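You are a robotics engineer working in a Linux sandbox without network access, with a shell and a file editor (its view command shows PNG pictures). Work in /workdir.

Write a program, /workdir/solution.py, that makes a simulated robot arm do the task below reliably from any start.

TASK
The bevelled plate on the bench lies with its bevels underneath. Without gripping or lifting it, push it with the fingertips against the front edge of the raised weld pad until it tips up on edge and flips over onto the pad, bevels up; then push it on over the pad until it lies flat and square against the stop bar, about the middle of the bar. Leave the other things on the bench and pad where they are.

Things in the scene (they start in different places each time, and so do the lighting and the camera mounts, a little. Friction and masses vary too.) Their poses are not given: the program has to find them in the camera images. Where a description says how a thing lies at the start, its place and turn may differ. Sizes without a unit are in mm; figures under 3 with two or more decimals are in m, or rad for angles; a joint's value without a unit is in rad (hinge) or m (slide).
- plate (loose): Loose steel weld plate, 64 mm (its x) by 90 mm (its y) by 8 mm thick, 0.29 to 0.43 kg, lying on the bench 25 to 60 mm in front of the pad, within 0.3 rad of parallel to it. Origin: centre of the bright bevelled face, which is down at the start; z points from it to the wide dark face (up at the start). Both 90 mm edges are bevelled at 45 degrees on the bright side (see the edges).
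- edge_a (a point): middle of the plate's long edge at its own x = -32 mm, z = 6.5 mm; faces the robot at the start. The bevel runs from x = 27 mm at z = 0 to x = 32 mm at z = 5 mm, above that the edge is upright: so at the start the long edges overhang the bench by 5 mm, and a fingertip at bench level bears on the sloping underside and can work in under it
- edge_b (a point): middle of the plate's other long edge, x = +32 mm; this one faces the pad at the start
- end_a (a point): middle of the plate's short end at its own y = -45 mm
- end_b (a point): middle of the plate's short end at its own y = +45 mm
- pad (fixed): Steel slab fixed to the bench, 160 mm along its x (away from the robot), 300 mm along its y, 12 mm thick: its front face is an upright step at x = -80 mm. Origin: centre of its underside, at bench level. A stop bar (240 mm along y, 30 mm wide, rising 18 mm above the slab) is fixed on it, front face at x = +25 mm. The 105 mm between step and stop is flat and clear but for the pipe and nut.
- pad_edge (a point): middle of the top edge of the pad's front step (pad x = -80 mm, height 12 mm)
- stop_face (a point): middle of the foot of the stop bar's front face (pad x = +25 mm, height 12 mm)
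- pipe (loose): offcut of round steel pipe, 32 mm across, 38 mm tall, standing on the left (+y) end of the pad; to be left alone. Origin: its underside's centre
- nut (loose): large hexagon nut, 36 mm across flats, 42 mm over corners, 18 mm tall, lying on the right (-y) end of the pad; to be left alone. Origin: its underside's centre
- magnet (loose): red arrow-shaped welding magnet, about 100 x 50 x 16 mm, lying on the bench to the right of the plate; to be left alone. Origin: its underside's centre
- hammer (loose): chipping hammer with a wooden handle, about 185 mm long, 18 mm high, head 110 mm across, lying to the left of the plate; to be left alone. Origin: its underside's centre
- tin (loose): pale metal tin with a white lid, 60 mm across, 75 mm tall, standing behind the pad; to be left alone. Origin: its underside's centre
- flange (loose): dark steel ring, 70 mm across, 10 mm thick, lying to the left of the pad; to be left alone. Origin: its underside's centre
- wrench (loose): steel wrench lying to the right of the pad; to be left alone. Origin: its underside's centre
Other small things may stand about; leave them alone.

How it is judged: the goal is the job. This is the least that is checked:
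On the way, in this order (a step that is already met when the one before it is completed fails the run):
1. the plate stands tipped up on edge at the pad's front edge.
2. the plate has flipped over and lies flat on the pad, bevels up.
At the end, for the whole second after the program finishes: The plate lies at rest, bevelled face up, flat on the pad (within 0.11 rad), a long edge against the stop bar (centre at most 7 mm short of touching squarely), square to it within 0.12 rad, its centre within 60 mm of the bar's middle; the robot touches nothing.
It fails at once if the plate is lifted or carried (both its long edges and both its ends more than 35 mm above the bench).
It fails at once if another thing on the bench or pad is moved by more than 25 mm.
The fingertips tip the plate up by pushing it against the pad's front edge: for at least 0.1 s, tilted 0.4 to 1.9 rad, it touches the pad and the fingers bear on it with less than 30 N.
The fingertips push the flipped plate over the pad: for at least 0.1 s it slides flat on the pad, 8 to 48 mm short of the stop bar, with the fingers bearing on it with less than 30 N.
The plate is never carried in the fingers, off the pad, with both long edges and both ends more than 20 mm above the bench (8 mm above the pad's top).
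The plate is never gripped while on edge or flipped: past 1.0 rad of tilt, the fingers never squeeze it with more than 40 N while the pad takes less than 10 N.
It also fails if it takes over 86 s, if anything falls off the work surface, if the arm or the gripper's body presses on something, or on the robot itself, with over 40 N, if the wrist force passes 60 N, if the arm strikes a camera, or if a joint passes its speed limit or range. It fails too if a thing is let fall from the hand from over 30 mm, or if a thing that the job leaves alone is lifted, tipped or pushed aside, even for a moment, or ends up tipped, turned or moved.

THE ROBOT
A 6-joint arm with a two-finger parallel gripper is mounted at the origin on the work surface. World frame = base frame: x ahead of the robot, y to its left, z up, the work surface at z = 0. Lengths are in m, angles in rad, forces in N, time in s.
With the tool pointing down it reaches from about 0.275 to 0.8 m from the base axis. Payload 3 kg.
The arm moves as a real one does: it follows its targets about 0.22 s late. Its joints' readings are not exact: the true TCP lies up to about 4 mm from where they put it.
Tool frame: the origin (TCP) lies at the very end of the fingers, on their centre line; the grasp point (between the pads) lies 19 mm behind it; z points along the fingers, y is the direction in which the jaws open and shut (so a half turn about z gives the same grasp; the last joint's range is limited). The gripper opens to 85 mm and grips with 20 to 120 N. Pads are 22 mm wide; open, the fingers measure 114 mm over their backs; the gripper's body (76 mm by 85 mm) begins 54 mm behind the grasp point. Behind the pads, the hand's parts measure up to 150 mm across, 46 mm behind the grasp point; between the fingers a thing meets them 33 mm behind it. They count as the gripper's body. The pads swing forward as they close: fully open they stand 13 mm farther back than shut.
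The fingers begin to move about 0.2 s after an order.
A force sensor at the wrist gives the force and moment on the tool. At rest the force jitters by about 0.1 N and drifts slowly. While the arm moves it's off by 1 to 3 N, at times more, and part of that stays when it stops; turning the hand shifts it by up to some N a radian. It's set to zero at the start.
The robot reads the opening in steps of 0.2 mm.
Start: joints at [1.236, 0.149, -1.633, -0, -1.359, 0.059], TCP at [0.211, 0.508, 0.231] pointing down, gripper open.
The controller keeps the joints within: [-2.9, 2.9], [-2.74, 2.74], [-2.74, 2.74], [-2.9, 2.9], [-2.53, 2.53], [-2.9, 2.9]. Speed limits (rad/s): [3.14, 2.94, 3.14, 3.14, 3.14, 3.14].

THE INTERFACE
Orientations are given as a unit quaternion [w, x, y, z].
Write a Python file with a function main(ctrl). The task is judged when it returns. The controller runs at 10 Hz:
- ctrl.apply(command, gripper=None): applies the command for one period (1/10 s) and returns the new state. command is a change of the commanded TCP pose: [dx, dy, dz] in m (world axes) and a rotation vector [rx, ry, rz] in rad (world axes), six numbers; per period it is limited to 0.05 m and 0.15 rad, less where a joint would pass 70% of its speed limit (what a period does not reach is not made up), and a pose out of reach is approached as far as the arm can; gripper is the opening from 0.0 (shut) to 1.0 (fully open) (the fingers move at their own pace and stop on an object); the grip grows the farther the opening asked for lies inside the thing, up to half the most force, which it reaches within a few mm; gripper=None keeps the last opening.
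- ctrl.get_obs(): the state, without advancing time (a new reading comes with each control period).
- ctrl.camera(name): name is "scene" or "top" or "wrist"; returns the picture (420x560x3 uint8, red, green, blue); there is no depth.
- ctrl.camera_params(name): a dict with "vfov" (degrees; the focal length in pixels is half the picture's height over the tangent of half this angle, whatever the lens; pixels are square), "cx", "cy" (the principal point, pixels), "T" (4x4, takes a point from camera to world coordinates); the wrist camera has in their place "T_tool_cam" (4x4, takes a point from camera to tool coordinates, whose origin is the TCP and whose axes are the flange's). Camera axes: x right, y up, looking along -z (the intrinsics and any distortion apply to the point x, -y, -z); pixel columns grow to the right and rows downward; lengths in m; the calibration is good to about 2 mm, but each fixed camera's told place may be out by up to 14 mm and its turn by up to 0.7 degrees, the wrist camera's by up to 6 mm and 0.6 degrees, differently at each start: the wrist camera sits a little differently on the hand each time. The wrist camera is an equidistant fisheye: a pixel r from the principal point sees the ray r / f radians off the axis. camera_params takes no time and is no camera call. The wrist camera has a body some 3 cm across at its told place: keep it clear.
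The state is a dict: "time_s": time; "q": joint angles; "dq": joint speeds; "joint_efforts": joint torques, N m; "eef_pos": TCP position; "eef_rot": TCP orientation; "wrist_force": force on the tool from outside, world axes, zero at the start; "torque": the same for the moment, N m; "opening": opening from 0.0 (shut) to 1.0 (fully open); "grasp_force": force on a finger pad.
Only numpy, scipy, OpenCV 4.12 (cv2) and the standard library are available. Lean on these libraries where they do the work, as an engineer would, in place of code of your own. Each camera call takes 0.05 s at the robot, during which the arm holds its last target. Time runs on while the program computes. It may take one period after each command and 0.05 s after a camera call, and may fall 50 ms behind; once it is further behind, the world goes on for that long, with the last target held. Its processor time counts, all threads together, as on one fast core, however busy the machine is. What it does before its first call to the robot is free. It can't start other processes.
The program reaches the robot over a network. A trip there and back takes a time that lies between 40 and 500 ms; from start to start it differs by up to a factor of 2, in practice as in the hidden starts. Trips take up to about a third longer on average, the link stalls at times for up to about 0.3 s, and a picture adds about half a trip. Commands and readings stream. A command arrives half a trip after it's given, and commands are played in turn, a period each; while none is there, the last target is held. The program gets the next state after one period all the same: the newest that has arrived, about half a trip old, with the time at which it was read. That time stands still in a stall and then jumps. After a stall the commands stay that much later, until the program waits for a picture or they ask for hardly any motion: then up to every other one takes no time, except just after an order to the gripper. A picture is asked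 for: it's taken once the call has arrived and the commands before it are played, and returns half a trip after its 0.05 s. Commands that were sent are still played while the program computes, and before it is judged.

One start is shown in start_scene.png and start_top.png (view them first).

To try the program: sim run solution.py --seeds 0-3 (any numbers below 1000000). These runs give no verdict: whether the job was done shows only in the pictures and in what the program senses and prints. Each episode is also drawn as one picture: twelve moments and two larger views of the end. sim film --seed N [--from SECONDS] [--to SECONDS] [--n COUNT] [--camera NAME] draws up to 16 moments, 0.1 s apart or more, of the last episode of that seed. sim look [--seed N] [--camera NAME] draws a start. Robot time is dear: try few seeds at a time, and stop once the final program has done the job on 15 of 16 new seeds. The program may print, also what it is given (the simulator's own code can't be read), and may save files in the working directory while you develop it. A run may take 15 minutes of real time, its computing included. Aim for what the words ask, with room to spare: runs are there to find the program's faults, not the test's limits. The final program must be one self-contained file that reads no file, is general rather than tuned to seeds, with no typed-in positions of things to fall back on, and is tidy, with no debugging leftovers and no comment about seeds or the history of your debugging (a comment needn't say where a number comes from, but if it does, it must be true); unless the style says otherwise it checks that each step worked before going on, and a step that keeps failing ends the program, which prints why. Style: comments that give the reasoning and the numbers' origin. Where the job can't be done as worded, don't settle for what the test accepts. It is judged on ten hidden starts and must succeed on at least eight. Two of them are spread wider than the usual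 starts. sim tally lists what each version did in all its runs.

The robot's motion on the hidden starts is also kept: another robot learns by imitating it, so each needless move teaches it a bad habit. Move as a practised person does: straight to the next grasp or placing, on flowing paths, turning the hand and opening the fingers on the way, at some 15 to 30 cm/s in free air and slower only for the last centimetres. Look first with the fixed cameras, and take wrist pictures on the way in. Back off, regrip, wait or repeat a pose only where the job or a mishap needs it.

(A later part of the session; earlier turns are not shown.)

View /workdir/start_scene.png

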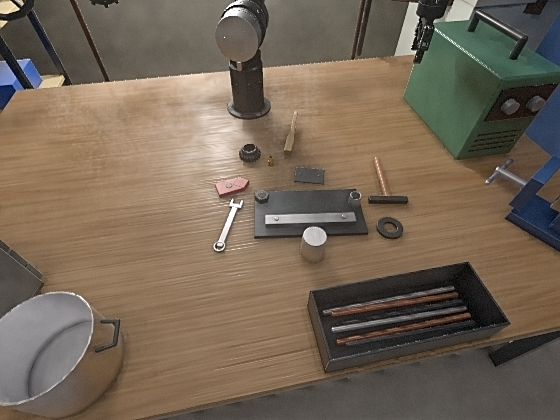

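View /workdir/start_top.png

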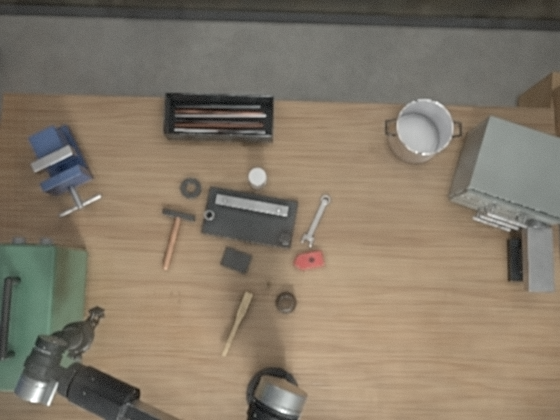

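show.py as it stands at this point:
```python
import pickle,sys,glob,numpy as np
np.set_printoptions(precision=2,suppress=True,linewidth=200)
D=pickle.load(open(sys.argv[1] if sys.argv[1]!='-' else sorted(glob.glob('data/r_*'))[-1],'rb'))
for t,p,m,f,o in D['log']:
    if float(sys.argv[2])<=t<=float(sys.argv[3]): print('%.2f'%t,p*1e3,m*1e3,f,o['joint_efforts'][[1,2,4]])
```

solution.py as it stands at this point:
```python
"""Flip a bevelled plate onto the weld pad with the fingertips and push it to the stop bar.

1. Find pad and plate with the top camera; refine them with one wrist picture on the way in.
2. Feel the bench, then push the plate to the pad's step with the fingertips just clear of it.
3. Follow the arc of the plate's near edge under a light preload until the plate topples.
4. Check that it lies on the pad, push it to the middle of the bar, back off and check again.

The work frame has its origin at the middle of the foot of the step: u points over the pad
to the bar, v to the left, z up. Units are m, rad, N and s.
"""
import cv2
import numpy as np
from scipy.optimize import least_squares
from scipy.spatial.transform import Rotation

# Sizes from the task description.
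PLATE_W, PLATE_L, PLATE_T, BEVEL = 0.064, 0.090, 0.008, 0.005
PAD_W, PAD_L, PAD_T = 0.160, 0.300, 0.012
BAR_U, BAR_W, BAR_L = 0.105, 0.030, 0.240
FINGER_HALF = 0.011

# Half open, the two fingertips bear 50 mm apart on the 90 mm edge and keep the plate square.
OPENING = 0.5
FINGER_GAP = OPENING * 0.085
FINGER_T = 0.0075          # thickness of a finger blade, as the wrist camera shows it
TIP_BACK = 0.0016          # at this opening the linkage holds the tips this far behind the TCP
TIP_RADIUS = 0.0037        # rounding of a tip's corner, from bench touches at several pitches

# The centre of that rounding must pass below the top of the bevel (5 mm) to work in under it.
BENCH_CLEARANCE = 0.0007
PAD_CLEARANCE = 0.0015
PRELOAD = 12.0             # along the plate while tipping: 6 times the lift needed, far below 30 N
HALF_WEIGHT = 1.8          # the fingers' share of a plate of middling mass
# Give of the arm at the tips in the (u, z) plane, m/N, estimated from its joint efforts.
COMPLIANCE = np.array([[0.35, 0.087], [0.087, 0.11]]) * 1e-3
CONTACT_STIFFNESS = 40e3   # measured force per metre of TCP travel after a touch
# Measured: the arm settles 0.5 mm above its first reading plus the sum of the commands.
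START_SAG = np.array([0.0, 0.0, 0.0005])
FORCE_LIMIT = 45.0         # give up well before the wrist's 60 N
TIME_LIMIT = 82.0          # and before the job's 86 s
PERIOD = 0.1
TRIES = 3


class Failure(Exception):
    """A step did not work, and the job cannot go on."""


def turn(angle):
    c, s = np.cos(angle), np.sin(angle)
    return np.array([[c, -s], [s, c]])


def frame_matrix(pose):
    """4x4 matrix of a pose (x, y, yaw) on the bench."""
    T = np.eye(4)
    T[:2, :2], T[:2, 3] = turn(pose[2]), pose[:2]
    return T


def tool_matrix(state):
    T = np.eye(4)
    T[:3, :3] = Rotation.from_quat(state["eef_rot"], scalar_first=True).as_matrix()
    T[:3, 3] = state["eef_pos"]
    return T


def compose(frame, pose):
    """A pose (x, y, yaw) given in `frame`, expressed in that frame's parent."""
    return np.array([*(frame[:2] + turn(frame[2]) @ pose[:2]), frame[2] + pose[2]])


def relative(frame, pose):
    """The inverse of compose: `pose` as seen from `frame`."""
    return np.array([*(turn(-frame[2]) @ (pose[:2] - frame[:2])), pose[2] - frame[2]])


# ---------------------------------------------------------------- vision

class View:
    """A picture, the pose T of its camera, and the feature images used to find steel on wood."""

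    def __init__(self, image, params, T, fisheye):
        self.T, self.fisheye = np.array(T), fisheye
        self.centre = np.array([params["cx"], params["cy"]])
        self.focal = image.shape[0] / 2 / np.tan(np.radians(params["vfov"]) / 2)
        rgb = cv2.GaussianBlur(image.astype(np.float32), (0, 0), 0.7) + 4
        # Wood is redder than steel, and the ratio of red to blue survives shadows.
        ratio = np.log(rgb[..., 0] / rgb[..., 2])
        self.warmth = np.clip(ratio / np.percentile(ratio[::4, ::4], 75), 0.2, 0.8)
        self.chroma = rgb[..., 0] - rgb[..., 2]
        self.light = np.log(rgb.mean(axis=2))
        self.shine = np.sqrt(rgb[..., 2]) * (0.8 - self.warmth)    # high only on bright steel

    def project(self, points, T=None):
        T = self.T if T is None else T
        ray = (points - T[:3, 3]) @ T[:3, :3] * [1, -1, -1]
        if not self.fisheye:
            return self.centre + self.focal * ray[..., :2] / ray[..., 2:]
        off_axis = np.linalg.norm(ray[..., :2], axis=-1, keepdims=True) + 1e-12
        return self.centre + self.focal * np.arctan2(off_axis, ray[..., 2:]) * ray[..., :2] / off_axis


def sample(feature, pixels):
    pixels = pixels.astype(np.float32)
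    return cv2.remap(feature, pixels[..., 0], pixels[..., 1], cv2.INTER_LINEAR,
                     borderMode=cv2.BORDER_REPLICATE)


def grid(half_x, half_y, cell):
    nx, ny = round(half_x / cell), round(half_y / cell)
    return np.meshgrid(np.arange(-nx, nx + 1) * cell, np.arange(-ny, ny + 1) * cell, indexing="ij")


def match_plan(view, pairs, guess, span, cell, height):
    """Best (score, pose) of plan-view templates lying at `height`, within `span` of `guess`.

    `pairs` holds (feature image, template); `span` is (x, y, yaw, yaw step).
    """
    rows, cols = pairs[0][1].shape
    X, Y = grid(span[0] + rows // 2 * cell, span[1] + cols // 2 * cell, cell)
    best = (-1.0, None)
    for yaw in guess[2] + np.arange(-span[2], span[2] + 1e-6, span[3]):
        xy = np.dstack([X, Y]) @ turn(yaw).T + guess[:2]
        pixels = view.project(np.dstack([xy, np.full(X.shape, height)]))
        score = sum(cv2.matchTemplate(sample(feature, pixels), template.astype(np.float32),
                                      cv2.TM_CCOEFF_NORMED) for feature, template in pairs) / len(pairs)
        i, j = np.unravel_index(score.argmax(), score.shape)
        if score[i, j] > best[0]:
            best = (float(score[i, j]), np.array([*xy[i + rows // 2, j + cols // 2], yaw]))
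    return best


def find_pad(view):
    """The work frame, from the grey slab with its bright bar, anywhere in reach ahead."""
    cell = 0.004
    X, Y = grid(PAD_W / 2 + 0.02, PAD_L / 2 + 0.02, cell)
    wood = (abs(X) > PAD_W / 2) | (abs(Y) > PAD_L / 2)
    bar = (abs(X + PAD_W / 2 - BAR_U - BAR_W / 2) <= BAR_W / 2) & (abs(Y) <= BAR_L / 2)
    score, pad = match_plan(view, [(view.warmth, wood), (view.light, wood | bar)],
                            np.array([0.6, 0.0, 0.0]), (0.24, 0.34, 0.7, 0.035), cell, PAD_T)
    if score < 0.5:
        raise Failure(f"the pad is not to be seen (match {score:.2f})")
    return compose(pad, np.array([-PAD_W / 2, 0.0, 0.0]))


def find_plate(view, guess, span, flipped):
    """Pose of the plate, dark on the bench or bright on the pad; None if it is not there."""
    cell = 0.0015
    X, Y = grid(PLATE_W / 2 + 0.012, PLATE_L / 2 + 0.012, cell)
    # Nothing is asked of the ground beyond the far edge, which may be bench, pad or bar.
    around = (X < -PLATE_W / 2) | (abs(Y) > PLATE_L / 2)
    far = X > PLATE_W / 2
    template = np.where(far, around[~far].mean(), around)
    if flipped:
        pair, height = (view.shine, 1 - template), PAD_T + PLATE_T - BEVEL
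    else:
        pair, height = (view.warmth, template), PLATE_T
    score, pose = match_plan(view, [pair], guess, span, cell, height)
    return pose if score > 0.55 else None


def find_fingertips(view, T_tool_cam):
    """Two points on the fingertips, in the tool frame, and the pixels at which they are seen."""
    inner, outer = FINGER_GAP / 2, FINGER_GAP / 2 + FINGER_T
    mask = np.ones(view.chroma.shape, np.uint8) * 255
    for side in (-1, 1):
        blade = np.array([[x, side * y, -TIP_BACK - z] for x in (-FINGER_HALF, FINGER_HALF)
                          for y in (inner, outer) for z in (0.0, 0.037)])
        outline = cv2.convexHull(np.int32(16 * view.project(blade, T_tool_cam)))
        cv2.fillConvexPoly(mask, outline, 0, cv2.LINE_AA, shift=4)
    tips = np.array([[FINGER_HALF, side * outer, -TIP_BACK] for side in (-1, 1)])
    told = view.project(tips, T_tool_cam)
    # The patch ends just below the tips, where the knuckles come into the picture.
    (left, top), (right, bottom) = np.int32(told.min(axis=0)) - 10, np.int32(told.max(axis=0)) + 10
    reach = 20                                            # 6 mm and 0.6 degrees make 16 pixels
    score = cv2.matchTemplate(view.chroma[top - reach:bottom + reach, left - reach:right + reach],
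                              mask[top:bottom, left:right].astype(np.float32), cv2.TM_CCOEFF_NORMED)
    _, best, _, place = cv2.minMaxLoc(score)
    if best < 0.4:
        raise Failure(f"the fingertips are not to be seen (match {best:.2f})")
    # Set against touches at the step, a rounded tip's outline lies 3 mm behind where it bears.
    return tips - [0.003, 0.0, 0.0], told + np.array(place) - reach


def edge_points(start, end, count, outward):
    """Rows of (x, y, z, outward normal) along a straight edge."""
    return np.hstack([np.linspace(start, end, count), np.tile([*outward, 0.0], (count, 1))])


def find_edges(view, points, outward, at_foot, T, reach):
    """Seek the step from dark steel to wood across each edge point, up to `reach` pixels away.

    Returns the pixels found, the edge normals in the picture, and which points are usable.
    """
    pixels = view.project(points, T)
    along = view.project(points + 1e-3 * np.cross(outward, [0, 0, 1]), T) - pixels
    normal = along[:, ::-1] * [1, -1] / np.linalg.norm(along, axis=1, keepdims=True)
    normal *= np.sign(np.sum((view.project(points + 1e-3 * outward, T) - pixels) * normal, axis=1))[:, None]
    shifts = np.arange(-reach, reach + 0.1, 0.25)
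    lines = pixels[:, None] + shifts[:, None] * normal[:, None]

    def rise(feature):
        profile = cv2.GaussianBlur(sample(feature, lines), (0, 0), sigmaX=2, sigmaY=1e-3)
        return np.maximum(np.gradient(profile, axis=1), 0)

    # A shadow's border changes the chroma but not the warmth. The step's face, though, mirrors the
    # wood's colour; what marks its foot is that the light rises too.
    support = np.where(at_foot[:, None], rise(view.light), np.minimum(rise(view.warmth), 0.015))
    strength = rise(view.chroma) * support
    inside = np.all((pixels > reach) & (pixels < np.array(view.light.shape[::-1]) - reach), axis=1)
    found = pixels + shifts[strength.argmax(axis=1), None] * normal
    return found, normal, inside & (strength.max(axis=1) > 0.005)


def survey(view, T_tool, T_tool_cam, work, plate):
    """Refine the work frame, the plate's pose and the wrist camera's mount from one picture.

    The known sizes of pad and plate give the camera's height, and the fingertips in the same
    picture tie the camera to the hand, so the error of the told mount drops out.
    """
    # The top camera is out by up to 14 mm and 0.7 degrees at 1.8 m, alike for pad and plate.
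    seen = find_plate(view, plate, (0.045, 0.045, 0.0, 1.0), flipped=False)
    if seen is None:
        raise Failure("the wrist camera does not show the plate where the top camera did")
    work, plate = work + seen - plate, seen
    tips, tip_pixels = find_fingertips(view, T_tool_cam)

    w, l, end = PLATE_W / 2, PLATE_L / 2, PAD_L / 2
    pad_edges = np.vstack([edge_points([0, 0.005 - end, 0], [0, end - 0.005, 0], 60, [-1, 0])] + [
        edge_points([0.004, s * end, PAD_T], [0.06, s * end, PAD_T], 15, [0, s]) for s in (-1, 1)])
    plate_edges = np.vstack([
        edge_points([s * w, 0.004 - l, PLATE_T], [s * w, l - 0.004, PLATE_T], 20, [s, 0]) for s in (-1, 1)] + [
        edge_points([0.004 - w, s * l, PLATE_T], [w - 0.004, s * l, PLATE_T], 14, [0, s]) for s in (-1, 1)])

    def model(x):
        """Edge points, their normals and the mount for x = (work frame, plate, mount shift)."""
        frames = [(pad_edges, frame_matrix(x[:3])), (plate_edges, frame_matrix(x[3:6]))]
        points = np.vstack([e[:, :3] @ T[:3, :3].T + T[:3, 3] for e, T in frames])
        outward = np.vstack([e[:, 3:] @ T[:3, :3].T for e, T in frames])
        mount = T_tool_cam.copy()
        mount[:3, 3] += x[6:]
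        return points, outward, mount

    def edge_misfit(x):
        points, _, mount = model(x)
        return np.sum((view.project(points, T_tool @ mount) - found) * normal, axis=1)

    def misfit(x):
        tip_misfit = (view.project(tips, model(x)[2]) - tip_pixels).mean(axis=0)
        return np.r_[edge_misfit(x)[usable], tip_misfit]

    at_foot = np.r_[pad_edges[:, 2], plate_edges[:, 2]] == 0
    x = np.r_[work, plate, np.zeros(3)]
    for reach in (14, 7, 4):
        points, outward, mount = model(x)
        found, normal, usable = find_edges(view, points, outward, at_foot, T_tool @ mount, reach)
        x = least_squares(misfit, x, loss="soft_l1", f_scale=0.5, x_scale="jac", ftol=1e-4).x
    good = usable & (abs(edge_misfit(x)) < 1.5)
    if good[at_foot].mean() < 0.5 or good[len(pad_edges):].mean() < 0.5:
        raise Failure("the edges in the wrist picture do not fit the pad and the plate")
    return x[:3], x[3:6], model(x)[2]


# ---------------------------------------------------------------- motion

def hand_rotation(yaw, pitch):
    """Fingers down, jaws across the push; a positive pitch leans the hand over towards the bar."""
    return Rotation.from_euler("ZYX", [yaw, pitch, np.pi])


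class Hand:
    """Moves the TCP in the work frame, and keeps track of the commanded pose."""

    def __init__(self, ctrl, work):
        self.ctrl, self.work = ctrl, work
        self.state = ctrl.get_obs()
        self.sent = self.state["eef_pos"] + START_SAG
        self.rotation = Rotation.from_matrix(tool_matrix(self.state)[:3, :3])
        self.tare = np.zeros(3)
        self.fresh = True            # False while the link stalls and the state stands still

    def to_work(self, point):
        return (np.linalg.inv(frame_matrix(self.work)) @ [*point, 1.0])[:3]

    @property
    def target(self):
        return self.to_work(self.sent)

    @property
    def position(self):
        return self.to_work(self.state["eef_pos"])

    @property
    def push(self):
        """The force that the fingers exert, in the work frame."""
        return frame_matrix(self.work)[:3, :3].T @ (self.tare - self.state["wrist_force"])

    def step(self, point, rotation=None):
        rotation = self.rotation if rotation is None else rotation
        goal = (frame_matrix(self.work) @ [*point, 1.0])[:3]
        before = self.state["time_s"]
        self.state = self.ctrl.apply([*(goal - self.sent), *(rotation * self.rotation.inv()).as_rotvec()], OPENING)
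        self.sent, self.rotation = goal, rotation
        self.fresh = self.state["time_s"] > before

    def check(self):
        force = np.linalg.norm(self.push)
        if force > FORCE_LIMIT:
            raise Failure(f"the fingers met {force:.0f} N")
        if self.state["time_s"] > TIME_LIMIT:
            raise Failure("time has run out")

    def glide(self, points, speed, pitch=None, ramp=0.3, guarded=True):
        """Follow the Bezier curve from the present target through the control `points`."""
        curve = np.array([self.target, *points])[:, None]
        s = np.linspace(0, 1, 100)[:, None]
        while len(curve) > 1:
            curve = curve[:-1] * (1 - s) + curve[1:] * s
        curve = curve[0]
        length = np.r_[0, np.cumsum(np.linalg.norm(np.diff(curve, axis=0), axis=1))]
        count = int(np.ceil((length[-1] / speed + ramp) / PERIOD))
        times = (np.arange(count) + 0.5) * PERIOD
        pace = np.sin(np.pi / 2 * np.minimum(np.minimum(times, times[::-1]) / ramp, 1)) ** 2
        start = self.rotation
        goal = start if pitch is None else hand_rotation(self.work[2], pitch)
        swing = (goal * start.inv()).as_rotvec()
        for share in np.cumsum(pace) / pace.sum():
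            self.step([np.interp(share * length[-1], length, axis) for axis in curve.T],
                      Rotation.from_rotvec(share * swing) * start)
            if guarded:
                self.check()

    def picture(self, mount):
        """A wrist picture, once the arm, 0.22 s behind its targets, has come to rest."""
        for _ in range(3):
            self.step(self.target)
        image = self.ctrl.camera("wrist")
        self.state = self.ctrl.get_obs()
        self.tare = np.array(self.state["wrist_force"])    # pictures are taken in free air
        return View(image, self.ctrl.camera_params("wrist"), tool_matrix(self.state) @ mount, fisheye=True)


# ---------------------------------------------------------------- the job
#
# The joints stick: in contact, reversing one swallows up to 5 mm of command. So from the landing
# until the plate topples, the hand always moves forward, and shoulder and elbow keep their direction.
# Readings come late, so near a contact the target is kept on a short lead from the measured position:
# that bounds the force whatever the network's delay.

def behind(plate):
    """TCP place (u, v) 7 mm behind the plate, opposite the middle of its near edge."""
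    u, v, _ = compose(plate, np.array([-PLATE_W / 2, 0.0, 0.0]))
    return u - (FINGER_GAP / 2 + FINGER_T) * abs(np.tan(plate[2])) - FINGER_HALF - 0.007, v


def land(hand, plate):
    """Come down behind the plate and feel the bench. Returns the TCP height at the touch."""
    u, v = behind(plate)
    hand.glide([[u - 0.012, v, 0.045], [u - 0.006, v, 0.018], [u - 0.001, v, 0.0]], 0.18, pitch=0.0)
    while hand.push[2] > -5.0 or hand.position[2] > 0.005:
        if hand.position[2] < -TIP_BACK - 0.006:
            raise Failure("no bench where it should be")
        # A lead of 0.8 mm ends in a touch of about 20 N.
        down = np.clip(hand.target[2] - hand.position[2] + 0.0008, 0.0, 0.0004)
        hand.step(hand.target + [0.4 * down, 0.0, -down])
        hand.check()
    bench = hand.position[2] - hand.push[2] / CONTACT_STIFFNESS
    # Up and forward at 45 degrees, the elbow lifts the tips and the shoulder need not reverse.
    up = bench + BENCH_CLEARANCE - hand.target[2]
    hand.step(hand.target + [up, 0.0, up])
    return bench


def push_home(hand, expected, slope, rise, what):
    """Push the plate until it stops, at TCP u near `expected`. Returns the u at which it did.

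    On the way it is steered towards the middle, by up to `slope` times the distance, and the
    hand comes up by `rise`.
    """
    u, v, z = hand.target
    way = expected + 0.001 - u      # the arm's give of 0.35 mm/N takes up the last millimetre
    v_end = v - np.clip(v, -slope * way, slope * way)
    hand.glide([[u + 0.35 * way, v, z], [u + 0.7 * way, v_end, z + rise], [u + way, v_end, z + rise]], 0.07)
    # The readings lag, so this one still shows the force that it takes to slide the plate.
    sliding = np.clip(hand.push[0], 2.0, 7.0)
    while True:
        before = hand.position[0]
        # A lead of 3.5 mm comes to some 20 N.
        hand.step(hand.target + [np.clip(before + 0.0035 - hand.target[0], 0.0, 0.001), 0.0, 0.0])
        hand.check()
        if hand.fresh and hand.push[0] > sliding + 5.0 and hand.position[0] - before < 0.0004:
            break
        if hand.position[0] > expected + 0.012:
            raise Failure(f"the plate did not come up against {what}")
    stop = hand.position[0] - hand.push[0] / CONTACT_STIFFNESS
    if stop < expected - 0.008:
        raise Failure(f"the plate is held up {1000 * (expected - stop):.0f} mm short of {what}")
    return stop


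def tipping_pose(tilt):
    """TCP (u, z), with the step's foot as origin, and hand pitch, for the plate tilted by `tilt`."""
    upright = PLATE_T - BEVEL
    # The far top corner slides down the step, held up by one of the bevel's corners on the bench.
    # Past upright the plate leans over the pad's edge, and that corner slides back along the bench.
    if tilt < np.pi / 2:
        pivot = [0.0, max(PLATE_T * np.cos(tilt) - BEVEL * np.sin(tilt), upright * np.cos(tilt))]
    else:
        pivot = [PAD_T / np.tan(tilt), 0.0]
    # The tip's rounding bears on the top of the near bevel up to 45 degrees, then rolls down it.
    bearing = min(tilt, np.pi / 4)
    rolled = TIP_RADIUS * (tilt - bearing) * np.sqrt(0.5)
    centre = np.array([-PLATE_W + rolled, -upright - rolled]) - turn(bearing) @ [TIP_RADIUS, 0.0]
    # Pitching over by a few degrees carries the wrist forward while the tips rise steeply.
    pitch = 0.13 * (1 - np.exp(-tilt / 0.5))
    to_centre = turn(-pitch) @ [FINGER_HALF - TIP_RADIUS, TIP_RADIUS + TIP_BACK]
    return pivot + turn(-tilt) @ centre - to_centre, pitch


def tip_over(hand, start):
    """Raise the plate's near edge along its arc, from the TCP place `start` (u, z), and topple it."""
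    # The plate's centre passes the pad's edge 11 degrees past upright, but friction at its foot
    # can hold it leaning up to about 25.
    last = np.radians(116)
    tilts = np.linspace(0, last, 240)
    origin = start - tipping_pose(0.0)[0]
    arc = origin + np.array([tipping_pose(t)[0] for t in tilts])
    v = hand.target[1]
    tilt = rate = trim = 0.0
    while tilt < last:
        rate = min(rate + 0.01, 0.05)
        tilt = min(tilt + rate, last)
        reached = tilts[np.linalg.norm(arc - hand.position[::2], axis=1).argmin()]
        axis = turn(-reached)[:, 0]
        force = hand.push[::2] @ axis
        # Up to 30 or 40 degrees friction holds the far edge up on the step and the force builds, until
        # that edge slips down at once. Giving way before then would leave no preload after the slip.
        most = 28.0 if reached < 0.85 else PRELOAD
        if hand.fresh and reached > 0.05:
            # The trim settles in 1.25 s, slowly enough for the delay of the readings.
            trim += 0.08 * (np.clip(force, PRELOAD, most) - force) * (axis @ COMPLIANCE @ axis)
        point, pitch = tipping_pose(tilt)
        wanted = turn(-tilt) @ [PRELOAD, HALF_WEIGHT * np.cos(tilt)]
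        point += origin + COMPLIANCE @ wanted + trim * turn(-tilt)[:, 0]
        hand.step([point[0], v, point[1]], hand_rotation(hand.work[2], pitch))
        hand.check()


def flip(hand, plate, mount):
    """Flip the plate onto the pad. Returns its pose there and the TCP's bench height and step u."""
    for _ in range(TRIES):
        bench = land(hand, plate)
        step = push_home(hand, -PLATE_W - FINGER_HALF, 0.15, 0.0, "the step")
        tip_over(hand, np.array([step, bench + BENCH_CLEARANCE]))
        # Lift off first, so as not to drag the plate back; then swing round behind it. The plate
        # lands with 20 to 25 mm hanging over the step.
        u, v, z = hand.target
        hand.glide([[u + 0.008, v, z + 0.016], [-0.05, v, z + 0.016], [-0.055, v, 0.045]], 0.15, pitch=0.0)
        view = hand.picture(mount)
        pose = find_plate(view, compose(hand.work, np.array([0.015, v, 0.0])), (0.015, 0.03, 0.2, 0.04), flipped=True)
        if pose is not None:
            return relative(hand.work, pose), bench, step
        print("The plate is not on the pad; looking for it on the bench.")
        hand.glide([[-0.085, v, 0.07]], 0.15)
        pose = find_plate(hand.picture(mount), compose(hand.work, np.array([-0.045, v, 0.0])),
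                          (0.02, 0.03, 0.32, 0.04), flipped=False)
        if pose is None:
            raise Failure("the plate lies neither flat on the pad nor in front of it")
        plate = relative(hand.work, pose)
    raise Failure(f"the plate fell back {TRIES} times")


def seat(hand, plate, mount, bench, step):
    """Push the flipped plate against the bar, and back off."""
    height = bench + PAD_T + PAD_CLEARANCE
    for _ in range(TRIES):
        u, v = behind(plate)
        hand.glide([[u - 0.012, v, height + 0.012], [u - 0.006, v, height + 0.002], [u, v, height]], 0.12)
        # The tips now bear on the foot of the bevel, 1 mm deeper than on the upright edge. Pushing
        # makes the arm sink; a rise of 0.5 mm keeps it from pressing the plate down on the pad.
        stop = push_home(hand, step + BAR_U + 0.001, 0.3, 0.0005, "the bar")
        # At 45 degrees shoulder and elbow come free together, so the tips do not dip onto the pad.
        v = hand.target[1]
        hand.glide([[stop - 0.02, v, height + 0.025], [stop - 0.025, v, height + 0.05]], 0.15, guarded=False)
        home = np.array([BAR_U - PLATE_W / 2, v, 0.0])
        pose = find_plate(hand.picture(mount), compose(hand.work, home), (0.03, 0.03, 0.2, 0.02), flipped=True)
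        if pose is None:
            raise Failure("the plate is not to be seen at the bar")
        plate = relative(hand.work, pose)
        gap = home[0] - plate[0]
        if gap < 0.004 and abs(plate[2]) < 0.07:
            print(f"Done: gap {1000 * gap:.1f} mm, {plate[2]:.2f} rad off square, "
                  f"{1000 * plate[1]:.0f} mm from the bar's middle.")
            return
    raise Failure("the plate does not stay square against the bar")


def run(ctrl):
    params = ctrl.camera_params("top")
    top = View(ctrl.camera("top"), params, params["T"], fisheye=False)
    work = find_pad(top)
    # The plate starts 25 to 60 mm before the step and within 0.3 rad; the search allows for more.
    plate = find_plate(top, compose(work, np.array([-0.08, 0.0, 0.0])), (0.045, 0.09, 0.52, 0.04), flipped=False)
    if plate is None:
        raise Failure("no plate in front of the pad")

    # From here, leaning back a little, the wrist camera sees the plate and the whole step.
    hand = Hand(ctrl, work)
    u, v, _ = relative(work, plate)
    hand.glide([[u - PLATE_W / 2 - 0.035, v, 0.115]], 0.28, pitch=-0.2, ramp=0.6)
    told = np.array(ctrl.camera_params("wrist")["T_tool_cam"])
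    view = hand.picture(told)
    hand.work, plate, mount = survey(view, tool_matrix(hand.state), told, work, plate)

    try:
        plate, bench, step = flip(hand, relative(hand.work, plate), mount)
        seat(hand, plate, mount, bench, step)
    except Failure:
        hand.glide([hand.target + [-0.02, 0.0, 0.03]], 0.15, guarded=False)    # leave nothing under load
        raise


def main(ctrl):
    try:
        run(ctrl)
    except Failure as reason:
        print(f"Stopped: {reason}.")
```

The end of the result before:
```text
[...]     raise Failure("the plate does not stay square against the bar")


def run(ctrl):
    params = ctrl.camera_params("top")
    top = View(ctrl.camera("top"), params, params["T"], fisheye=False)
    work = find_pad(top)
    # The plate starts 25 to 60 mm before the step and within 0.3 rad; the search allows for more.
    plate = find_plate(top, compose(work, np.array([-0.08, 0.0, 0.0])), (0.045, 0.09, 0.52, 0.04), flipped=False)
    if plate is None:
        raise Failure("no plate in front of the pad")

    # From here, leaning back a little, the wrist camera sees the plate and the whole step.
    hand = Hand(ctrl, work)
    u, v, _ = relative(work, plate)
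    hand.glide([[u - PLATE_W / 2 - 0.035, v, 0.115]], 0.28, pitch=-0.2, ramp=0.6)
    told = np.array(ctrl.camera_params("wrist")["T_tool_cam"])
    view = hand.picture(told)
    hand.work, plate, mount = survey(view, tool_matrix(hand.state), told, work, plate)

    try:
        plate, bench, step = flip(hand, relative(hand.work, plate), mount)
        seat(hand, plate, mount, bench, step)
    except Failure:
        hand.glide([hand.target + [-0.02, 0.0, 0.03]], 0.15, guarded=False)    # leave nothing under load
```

```bash
cd /workdir; sed -i 's/^PAD_CLEARANCE = 0.0015/PAD_CLEARANCE = 0.0009/' solution.py; cat solution.py wrap.py > dev.py; sim run dev.py --seeds 9; python3 show.py - 15.2 17.7
```

```text
seed 9: ran (19.78 s, 0.17 s of it while the program computed)
  peaks (forces smoothed over 0.04 s; joint_speed as a share of its limit): {'wrist_N': 29.32, 'joint_speed': 0.29}
  printed:
    Done: gap 1.5 mm, -0.00 rad off square, 2 mm from the bar's middle.
    /workdir/data/r_1799215327409.pkl trip 0.13 tips 0.87 scores [0.86, 0.77, 0.86, 0.81, 0.73]
    work [ 501.  -134.8  145.2] plate [-67.1  18.7 231.2] mount [-0.4 -3.9  1.1]
    land t 3.9-7.3 Fmax 22 -2.07
    push_home t 7.4-8.7 Fmax 17 -76.00 c 0.48..0.69 end 0.48
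    tip_over t 8.8-13.0 Fmax 30 top 62.4 F [14 14 15 15 16 17 18 19 22 24 27 29 25 20 21 21 22 22 23 22]
    flipped [10.4  5.7 40. ]
    push_home t 15.2-17.2 Fmax 25 30.54 c 13.24..13.36 end 13.27
seed 9 drawn, picture: /workdir/pics/film_20_9.png
1 run
15.30 [-36.98   4.35  10.84] [-46.07   3.29  11.49] [-0.02 -0.16 -0.1 ] [-8.49 25.62  2.05]
15.40 [-30.89   4.17  10.86] [-42.92   3.69  11.03] [ 0.57 -0.13 -0.09] [-1.6  27.52  2.16]
15.50 [-24.37   3.85  10.89] [-40.17   4.09  11.07] [ 1.07 -0.3  -0.3 ] [ 4.48 29.89  2.04]
15.58 [-17.85   3.41  10.94] [-36.47   4.12  11.2 ] [ 0.92 -0.53 -0.87] [ 5.52 29.98  1.24]
15.68 [-11.34   2.88  11.  ] [-30.45   3.78  11.24] [ 3.23 -0.62 -2.36] [ 2.32 29.82 -0.66]
15.79 [-4.84  2.31 11.07] [-24.28   3.5   10.98] [ 5.96  0.06 -5.5 ] [ 2.28 30.25 -1.17]
15.90 [ 1.67  1.72 11.14] [-18.46   3.29  11.09] [ 9.24 -0.02 -9.91] [ 2.94 30.1   0.11]
15.98 [ 8.17  1.16 11.2 ] [-13.07   2.88  11.17] [ 6.82 -1.17 -6.84] [ 2.49 29.97 -0.42]
16.09 [14.69  0.65 11.26] [-5.7   2.21 11.21] [ 6.18 -1.26 -6.11] [ 0.95 29.85 -0.86]
16.19 [21.2   0.26 11.3 ] [ 0.74  1.7  11.21] [ 6.23 -1.07 -5.11] [ 0.37 29.94 -0.81]
16.29 [27.29  0.04 11.33] [ 7.36  1.15 11.26] [ 5.48 -0.51 -4.83] [-0.42 29.98 -1.01]
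16.37 [30.56  0.   11.33] [12.22  0.81 11.27] [ 4.12 -0.67 -3.69] [-1.81 29.52 -1.28]
16.48 [31.    0.   11.33] [19.3   0.46 11.3 ] [ 4.48 -0.57 -3.08] [-3.48 29.11 -1.22]
16.60 [31.   -0.   11.33] [25.36  0.25 11.28] [ 4.3  -0.32 -3.75] [-7.93 27.08 -1.13]
16.67 [31.   -0.   11.33] [27.65  0.22 11.26] [ 5.53 -0.07 -5.36] [-8.91 26.68 -0.89]
16.79 [31.15 -0.   11.33] [29.76  0.22 11.24] [ 6.24  0.02 -5.95] [-6.71 27.96 -0.73]
16.88 [32.15  0.   11.33] [30.52  0.21 11.26] [ 5.53 -0.12 -5.08] [-5.99 28.51 -0.87]
16.98 [33.15 -0.   11.33] [30.7   0.22 11.25] [ 6.53  0.34 -5.87] [-5.19 29.24 -0.58]
17.09 [34.15  0.   11.33] [30.76  0.24 11.23] [ 9.04  0.58 -7.41] [-3.93 30.27 -0.11]
17.19 [34.26  0.   11.33] [30.85  0.27 11.21] [ 12.46   0.59 -10.34] [-3.55 30.91  0.72]
17.27 [33.58  0.   12.03] [30.91  0.28 11.19] [ 15.34   0.87 -12.74] [-3.2  31.42  1.5 ]
17.39 [28.69  0.   17.39] [30.98  0.27 11.17] [ 18.84   1.03 -16.27] [-3.72 31.51  2.53]
17.50 [20.32  0.   28.01] [30.95  0.29 11.17] [ 18.1    1.21 -15.35] [-13.57  29.58   2.33]
17.59 [12.8  0.  40.4] [30.88  0.32 11.2 ] [ 13.95   2.31 -12.28] [-60.65  15.26   1.01]
17.70 [ 7.61  0.   52.88] [31.61  0.23 15.42] [-0.85  0.65  0.17] [-83.78  -1.54  -3.6 ]
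```

```bash
cd /workdir; python3 - <<'E'
s=open('solution.py').read()
def rep(a,b):
    global s
    assert s.count(a)==1,(s.count(a),a); s=s.replace(a,b)
rep("PAD_CLEARANCE = 0.0009","PAD_CLEARANCE = 0.0012")
rep("a rise of 0.5 mm keeps it from pressing the plate down on the pad.","a rise of 0.5 mm eases its pressure on the plate.")
rep("6 times the lift needed, far below 30 N","6 times the lift needed, well below 30 N")
rep("    # From here, leaning back a little, the wrist camera sees the plate and the whole step.\n    hand = Hand(ctrl, work)\n    u, v, _ = relative(work, plate)\n","    hand = Hand(ctrl, work)\n    u, v, _ = relative(work, plate)\n    # From behind the plate, leaning back a little, the wrist camera sees it and the whole step.\n")
open('solution.py','w').write(s)
E
sim run solution.py --seeds 100-103; sim run solution.py --seeds 104-107
```

```text
seed 100: ran (19.19 s, 0.1 s of it while the program computed)
  peaks (forces smoothed over 0.04 s; joint_speed as a share of its limit): {'wrist_N': 25.39, 'joint_speed': 0.2}
  printed:
    Done: gap -1.5 mm, -0.02 rad off square, -2 mm from the bar's middle.
seed 101: ran (20.47 s, 0.27 s of it while the program computed)
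  peaks (forces smoothed over 0.04 s; joint_speed as a share of its limit): {'wrist_N': 29.68, 'joint_speed': 0.25}
  printed:
    Done: gap 1.5 mm, -0.00 rad off square, 1 mm from the bar's middle.
seed 102: ran (19.59 s, 0.11 s of it while the program computed)
  peaks (forces smoothed over 0.04 s; joint_speed as a share of its limit): {'wrist_N': 27.28, 'joint_speed': 0.21}
  printed:
    Done: gap 1.5 mm, -0.00 rad off square, -1 mm from the bar's middle.
seed 103: ran (20.19 s, 0.1 s of it while the program computed)
  peaks (forces smoothed over 0.04 s; joint_speed as a share of its limit): {'wrist_N': 25.68, 'joint_speed': 0.24}
  printed:
    Done: gap 0.0 mm, -0.00 rad off square, -0 mm from the bar's middle.
seed 100 drawn, picture: /workdir/pics/film_24_100.png
seed 101 drawn, picture: /workdir/pics/film_24_101.png
seed 102 drawn, picture: /workdir/pics/film_24_102.png
seed 103 drawn, picture: /workdir/pics/film_24_103.png
4 run
seed 104: ran (19.38 s, 0.12 s of it while the program computed)
  peaks (forces smoothed over 0.04 s; joint_speed as a share of its limit): {'wrist_N': 29.07, 'joint_speed': 0.22}
  printed:
    Stopped: the plate is not to be seen at the bar.
seed 105: ran (18.52 s, 0.12 s of it while the program computed)
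  peaks (forces smoothed over 0.04 s; joint_speed as a share of its limit): {'wrist_N': 22.85, 'joint_speed': 0.18}
  printed:
    Done: gap 1.5 mm, -0.00 rad off square, -2 mm from the bar's middle.
seed 106: ran (19.61 s, 0.11 s of it while the program computed)
  peaks (forces smoothed over 0.04 s; joint_speed as a share of its limit): {'wrist_N': 24.98, 'joint_speed': 0.23}
  printed:
    Done: gap -1.4 mm, 0.02 rad off square, 3 mm from the bar's middle.
seed 107: ran (19.99 s, 0.09 s of it while the program computed)
  peaks (forces smoothed over 0.04 s; joint_speed as a share of its limit): {'wrist_N': 26.19, 'joint_speed': 0.26}
  printed:
    Done: gap 1.5 mm, -0.00 rad off square, 3 mm from the bar's middle.
seed 104 drawn, picture: /workdir/pics/film_28_104.png
seed 105 drawn, picture: /workdir/pics/film_28_105.png
seed 106 drawn, picture: /workdir/pics/film_28_106.png
seed 107 drawn, picture: /workdir/pics/film_28_107.png
4 run
```

View /workdir/pics/film_28_104.png

```bash
cd /workdir; cat solution.py wrap.py > dev.py; sim run dev.py --seeds 104; python3 - <<'E'
import pickle,glob,cv2,numpy as np
D=pickle.load(open(sorted(glob.glob('data/r_*'))[-1],'rb'))
cv2.imwrite('m.png',np.hstack([p[0][...,::-1] for p in D['pics'][1:]]))
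E
```

View /workdir/m.png

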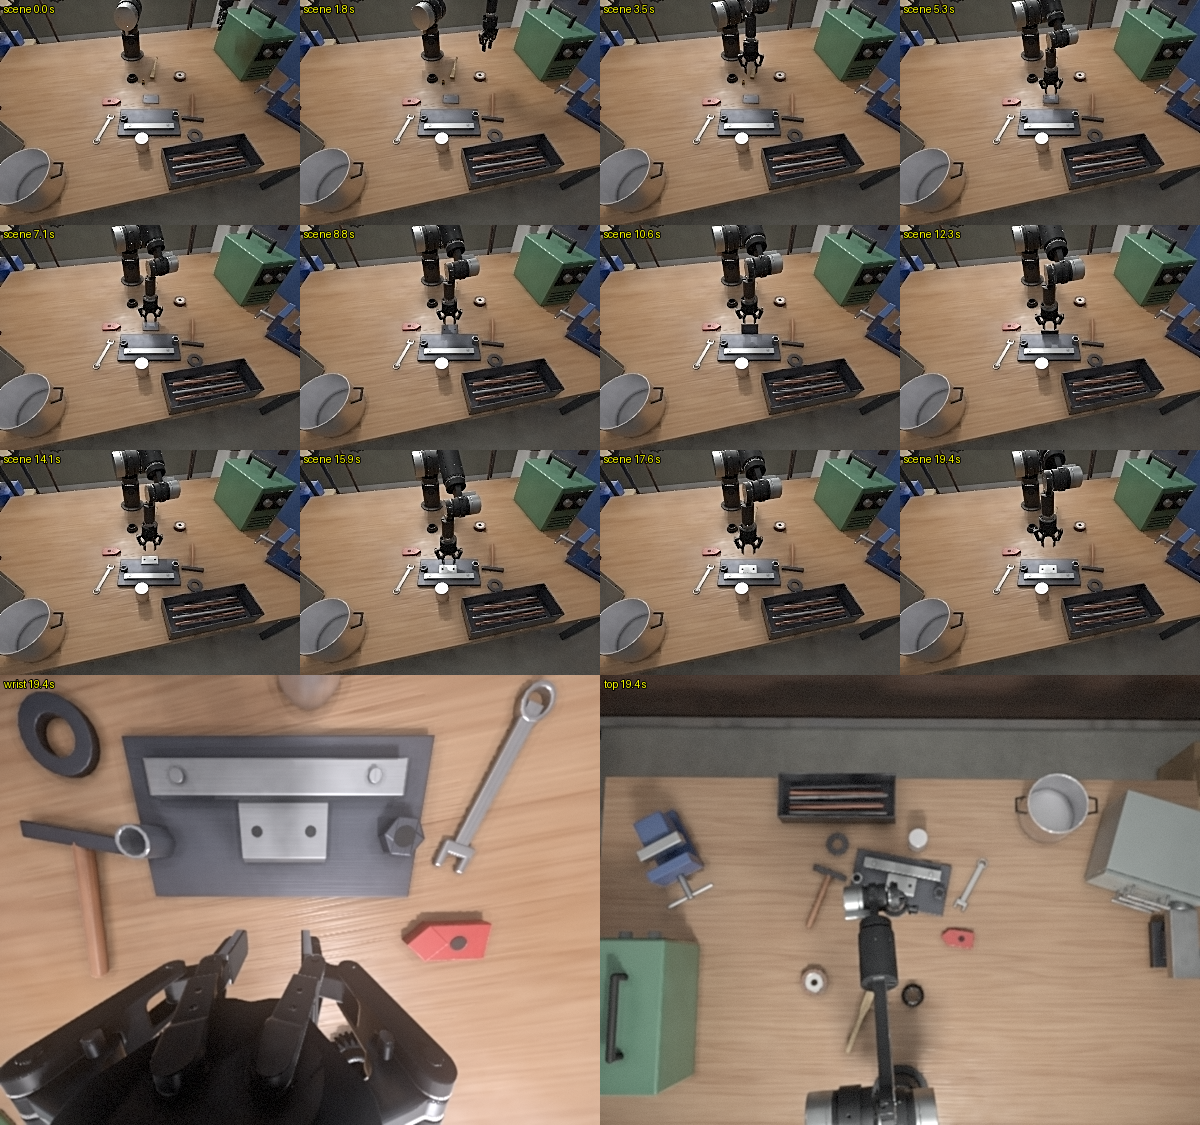

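```text
seed 104: ran (19.48 s, 0.2 s of it while the program computed)
  peaks (forces smoothed over 0.04 s; joint_speed as a share of its limit): {'wrist_N': 29.15, 'joint_speed': 0.22}
  printed:
    Stopped: the plate is not to be seen at the bar.
    /workdir/data/r_1799215444934.pkl trip 0.16 tips 0.9 scores [0.85, 0.82, 0.87, 0.77, 0.49]
    work [ 562.6   19.9 -178.9] plate [-79.4  12.2 -52. ] mount [ 2.9  0.3 -0.2]
    land t 3.4-6.4 Fmax 18 -2.07
    push_home t 6.5-7.9 Fmax 18 -76.17 c 0.42..0.75 end 0.42
    tip_over t 8.0-12.2 Fmax 30 top 62.4 F [13 13 14 14 15 16 18 19 21 22 26 29 23 20 20 22 22 22 21 21]
    flipped [ 10.6   7.3 -40. ]
    push_home t 14.3-16.2 Fmax 26 30.51 c 13.62..13.70 end 13.64
seed 104 drawn, picture: /workdir/pics/film_29_104.png
1 run
```

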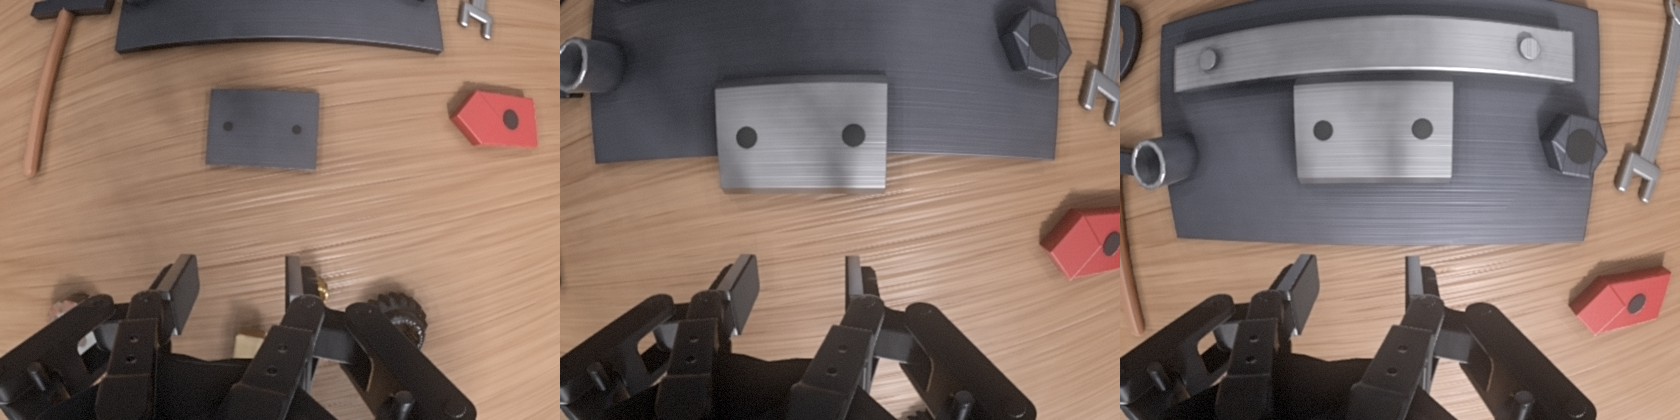

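```bash
cd /workdir; python3 - <<'E'
s=open('solution.py').read()
def rep(a,b):
    global s
    assert s.count(a)==1,(s.count(a),a); s=s.replace(a,b)
rep("        self.shine = np.sqrt(rgb[..., 2]) * (0.8 - self.warmth)    # high only on bright steel\n","        self.shine = rgb[..., 1] * (0.8 - self.warmth)    # high only on bright steel\n")
rep("        pair, height = (view.shine, 1 - template), PAD_T + PLATE_T - BEVEL\n","""        # Closing wipes out the two dark spots on the bright face, each some 22 pixels across.
        shine = cv2.morphologyEx(view.shine, cv2.MORPH_CLOSE, np.ones((27, 27), np.uint8))
        pair, height = (shine, 1 - template), PAD_T + PLATE_T - BEVEL
""")
rep("PLATE_W / 2 - 0.035, v, 0.115","PLATE_W / 2 - 0.027, v, 0.115")
open('solution.py','w').write(s)
E
cat > t4.py <<'E'
import solution as S
from solution import *
import pickle,glob
np.set_printoptions(precision=1,suppress=True,linewidth=200)
om=S.match_plan; last=[0]
def mp(*a):
    r=om(*a); last[0]=r; return r
S.match_plan=mp
for f in sorted(glob.glob('data/r_*')):
    D=pickle.load(open(f,'rb')); w,pl,m=[e for e in D['ev'] if e[0]=='survey'][0][3]; out=[]
    for im,p,o,_ in D['pics'][2:]:
        v=View(im,p,tool_matrix(o)@m,True); u,vv,_=relative(w,np.r_[o['eef_pos'][:2],0])
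        if u<-.07: continue
        if u<-.02: find_plate(v,compose(w,np.array([.015,vv,0])),(0.015, 0.03, 0.2, 0.04),True)
        else: find_plate(v,compose(w,np.array([.073,vv,0])),(0.03, 0.03, 0.2, 0.02),True)
        out.append('%.2f %s'%(last[0][0],relative(w,last[0][1])*1e3))
    print(out)
E
python3 t4.py
```

```text
['0.83 [7.5 5.3 0. ]', '0.88 [73.  -2.8 -0. ]']
['0.81 [10.5  6.1  0. ]', '0.84 [74.5 -2.  -0. ]']
['0.80 [10.5  6.4  0. ]', '0.83 [74.5  1.8 20. ]']
['0.77 [  9.  -13.5   0. ]', '0.83 [74.5 -4.4 -0. ]']
['0.85 [9.  1.9 0. ]', '0.91 [73.  -1.3 -0. ]']
['0.37 [-0. 16.  0.]', '0.86 [ 7.5 17.6  0. ]', '0.91 [71.5 -1.3 -0. ]']
['0.86 [9.  2.2 0. ]', '0.91 [73.  -2.9 -0. ]']
['0.81 [10.5  4.7  0. ]', '0.83 [74.5  2.1 20. ]']
['0.81 [10.5  4.7  0. ]', '0.83 [74.5  2.1 20. ]']
['0.76 [ 10.6   7.1 -40. ]', '0.73 [74.5 -2.9 -0. ]']
```

```bash
cd /workdir; for r in 200-203 204-207; do sim run solution.py --seeds $r | grep -v -e drawn -e printed; done
```

```text
seed 200: ran (18.92 s, 0.15 s of it while the program computed)
  peaks (forces smoothed over 0.04 s; joint_speed as a share of its limit): {'wrist_N': 23.2, 'joint_speed': 0.2}
    Done: gap -0.0 mm, 0.02 rad off square, -0 mm from the bar's middle.
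seed 201: ran (19.72 s, 0.21 s of it while the program computed)
  peaks (forces smoothed over 0.04 s; joint_speed as a share of its limit): {'wrist_N': 25.2, 'joint_speed': 0.23}
    Done: gap -1.6 mm, -0.02 rad off square, 3 mm from the bar's middle.
seed 202: ran (20.2 s, 0.18 s of it while the program computed)
  peaks (forces smoothed over 0.04 s; joint_speed as a share of its limit): {'wrist_N': 28.38, 'joint_speed': 0.23}
    Done: gap -1.5 mm, -0.00 rad off square, -2 mm from the bar's middle.
seed 203: ran (19.31 s, 0.23 s of it while the program computed)
  peaks (forces smoothed over 0.04 s; joint_speed as a share of its limit): {'wrist_N': 28.5, 'joint_speed': 0.19}
    Done: gap 1.5 mm, -0.00 rad off square, -1 mm from the bar's middle.
4 run
seed 204: ran (19.13 s, 0.28 s of it while the program computed)
  peaks (forces smoothed over 0.04 s; joint_speed as a share of its limit): {'wrist_N': 24.29, 'joint_speed': 0.19}
    Done: gap -1.5 mm, -0.02 rad off square, -2 mm from the bar's middle.
seed 205: ran (20.92 s, 0.16 s of it while the program computed)
  peaks (forces smoothed over 0.04 s; joint_speed as a share of its limit): {'wrist_N': 24.32, 'joint_speed': 0.26}
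    Done: gap 1.5 mm, -0.00 rad off square, -0 mm from the bar's middle.
seed 206: ran (18.76 s, 0.22 s of it while the program computed)
  peaks (forces smoothed over 0.04 s; joint_speed as a share of its limit): {'wrist_N': 25.17, 'joint_speed': 0.21}
    Done: gap -1.5 mm, -0.00 rad off square, -3 mm from the bar's middle.
seed 207: ran (19.67 s, 0.26 s of it while the program computed)
  peaks (forces smoothed over 0.04 s; joint_speed as a share of its limit): {'wrist_N': 25.84, 'joint_speed': 0.22}
    Done: gap -3.0 mm, -0.00 rad off square, -3 mm from the bar's middle.
4 run
```

```bash
cd /workdir; for r in 208-211 212-215; do sim run solution.py --seeds $r | grep -v -e drawn -e printed; done; sim tally | tail -8; python3 - <<'E'
import cv2,glob,numpy as np
t=[cv2.imread(glob.glob(f'pics/film_*_{s}.png')[0])[675:1000,:600] for s in range(200,216)]
t=[cv2.resize(a,None,fx=.8,fy=.8,interpolation=cv2.INTER_AREA) for a in t]
cv2.imwrite('m.png',np.vstack([np.hstack(t[i:i+4]) for i in range(0,16,4)]))
E
```

View /workdir/m.png

```text
seed 208: ran (20.46 s, 0.18 s of it while the program computed)
  peaks (forces smoothed over 0.04 s; joint_speed as a share of its limit): {'wrist_N': 20.21, 'joint_speed': 0.27}
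    Done: gap -0.0 mm, -0.00 rad off square, 1 mm from the bar's middle.
seed 209: ran (19.08 s, 0.07 s of it while the program computed)
  peaks (forces smoothed over 0.04 s; joint_speed as a share of its limit): {'wrist_N': 24.12, 'joint_speed': 0.18}
    Done: gap -1.5 mm, 0.02 rad off square, -1 mm from the bar's middle.
seed 210: ran (19.25 s, 0.07 s of it while the program computed)
  peaks (forces smoothed over 0.04 s; joint_speed as a share of its limit): {'wrist_N': 25.07, 'joint_speed': 0.24}
    Done: gap -1.5 mm, -0.02 rad off square, 1 mm from the bar's middle.
seed 211: ran (19.95 s, 0.3 s of it while the program computed)
  peaks (forces smoothed over 0.04 s; joint_speed as a share of its limit): {'wrist_N': 25.51, 'joint_speed': 0.23}
    Done: gap 0.0 mm, -0.00 rad off square, 1 mm from the bar's middle.
4 run
seed 212: ran (21.07 s, 0.12 s of it while the program computed)
  peaks (forces smoothed over 0.04 s; joint_speed as a share of its limit): {'wrist_N': 25.4, 'joint_speed': 0.25}
    Done: gap -3.0 mm, -0.00 rad off square, -2 mm from the bar's middle.
seed 213: ran (19.24 s, 0.28 s of it while the program computed)
  peaks (forces smoothed over 0.04 s; joint_speed as a share of its limit): {'wrist_N': 25.09, 'joint_speed': 0.19}
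    Done: gap -1.5 mm, -0.00 rad off square, -2 mm from the bar's middle.
seed 214: ran (20.5 s, 0.18 s of it while the program computed)
  peaks (forces smoothed over 0.04 s; joint_speed as a share of its limit): {'wrist_N': 25.51, 'joint_speed': 0.27}
    Done: gap 1.5 mm, -0.00 rad off square, 3 mm from the bar's middle.
seed 215: ran (20.58 s, 0.12 s of it while the program computed)
  peaks (forces smoothed over 0.04 s; joint_speed as a share of its limit): {'wrist_N': 24.74, 'joint_speed': 0.25}
    Done: gap -3.0 mm, -0.00 rad off square, 1 mm from the bar's middle.
4 run
version 11, dev.py: 2 runs, on seeds 6-7; peak wrist force 32 N, highest fall 2 mm, largest shift of a thing to be left alone 0 mm
version 12, dev.py: 3 runs, on seeds 8-10; peak wrist force 30 N, highest fall 2 mm, largest shift of a thing to be left alone 0 mm
version 13, devf.py: 1 runs, on seeds 11; peak wrist force 28 N, highest fall 3 mm, largest shift of a thing to be left alone 0 mm
version 14, dev.py: 2 runs, on seeds 8-9; peak wrist force 28 N, highest fall 1 mm, largest shift of a thing to be left alone 0 mm
version 15, dev.py: 1 runs, on seeds 9; peak wrist force 29 N, highest fall 2 mm, largest shift of a thing to be left alone 0 mm
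version 16, solution.py: 8 runs, on seeds 100-107; peak wrist force 30 N, highest fall 2 mm, largest shift of a thing to be left alone 0 mm
version 17, dev.py: 1 runs, on seeds 104; peak wrist force 29 N, highest fall 1 mm, largest shift of a thing to be left alone 0 mm
version 18, solution.py as it stands: 16 runs, on seeds 200-215; peak wrist force 28 N, highest fall 2 mm, largest shift of a thing to be left alone 0 mm
```

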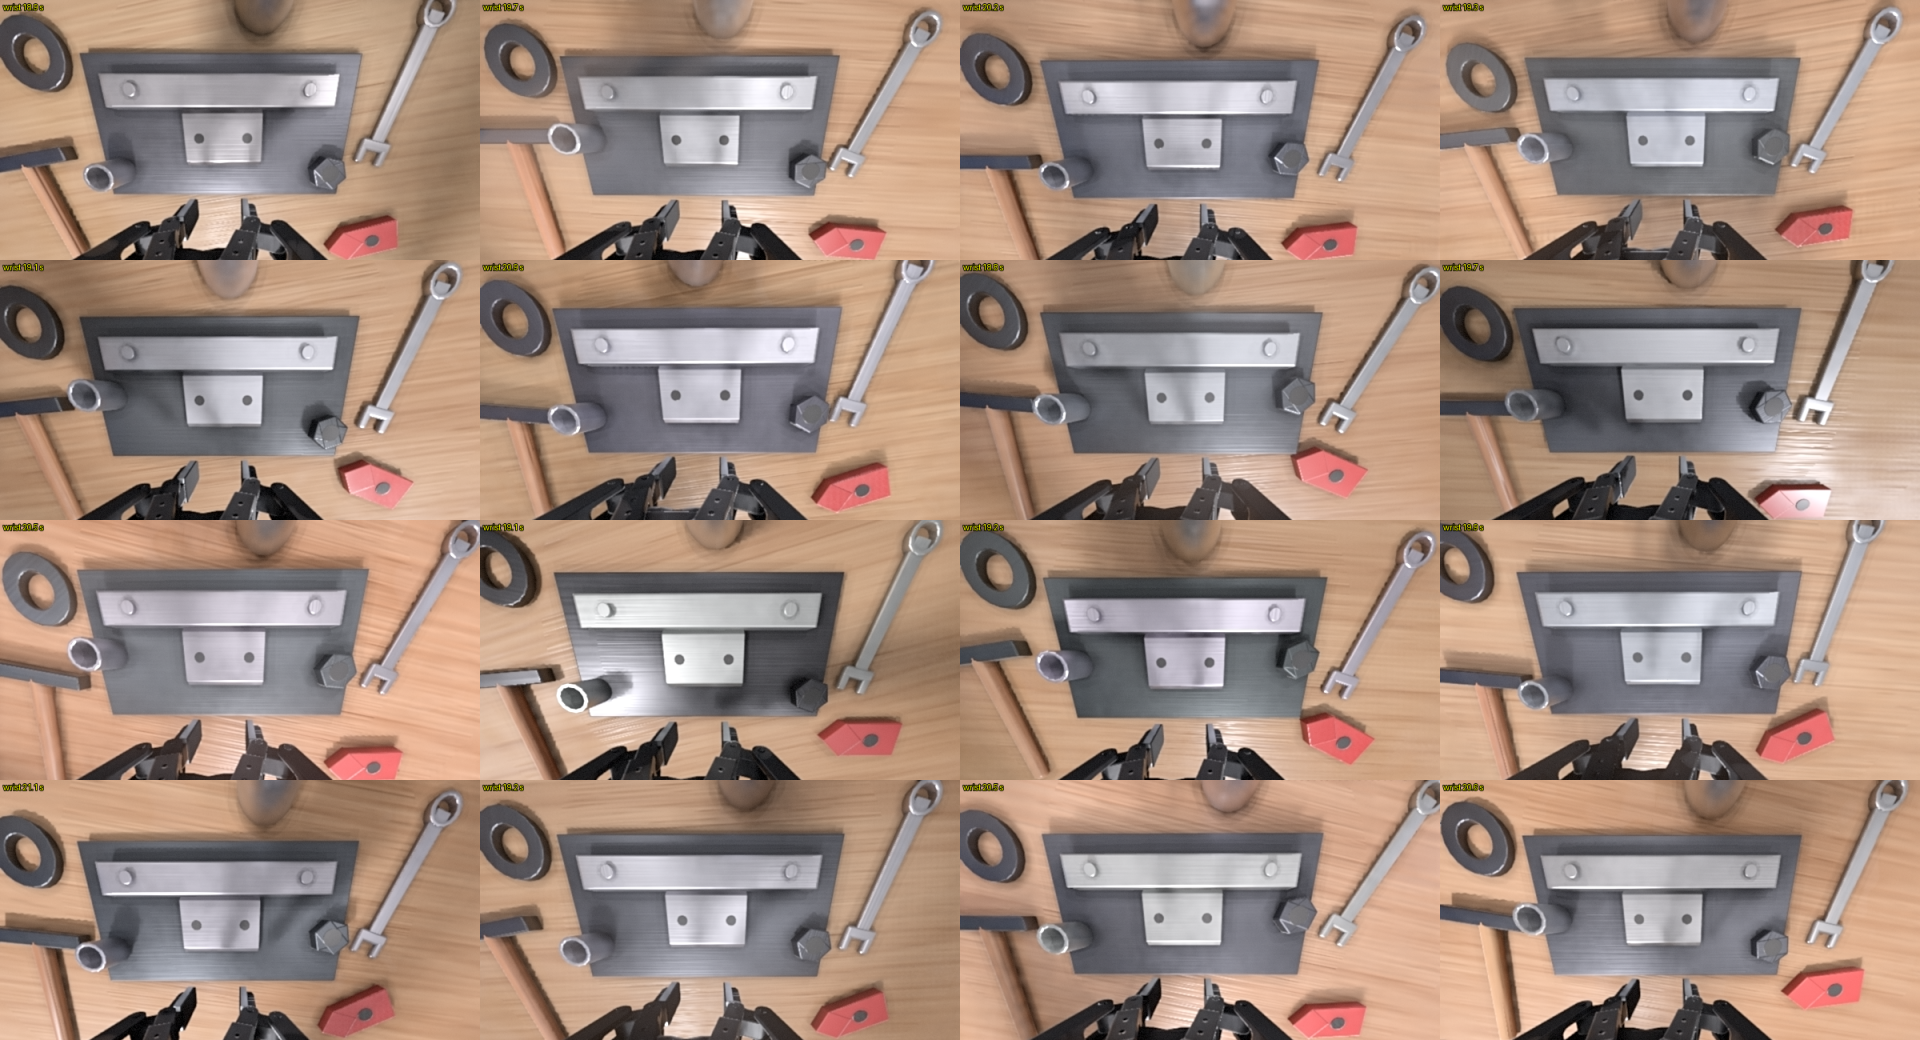

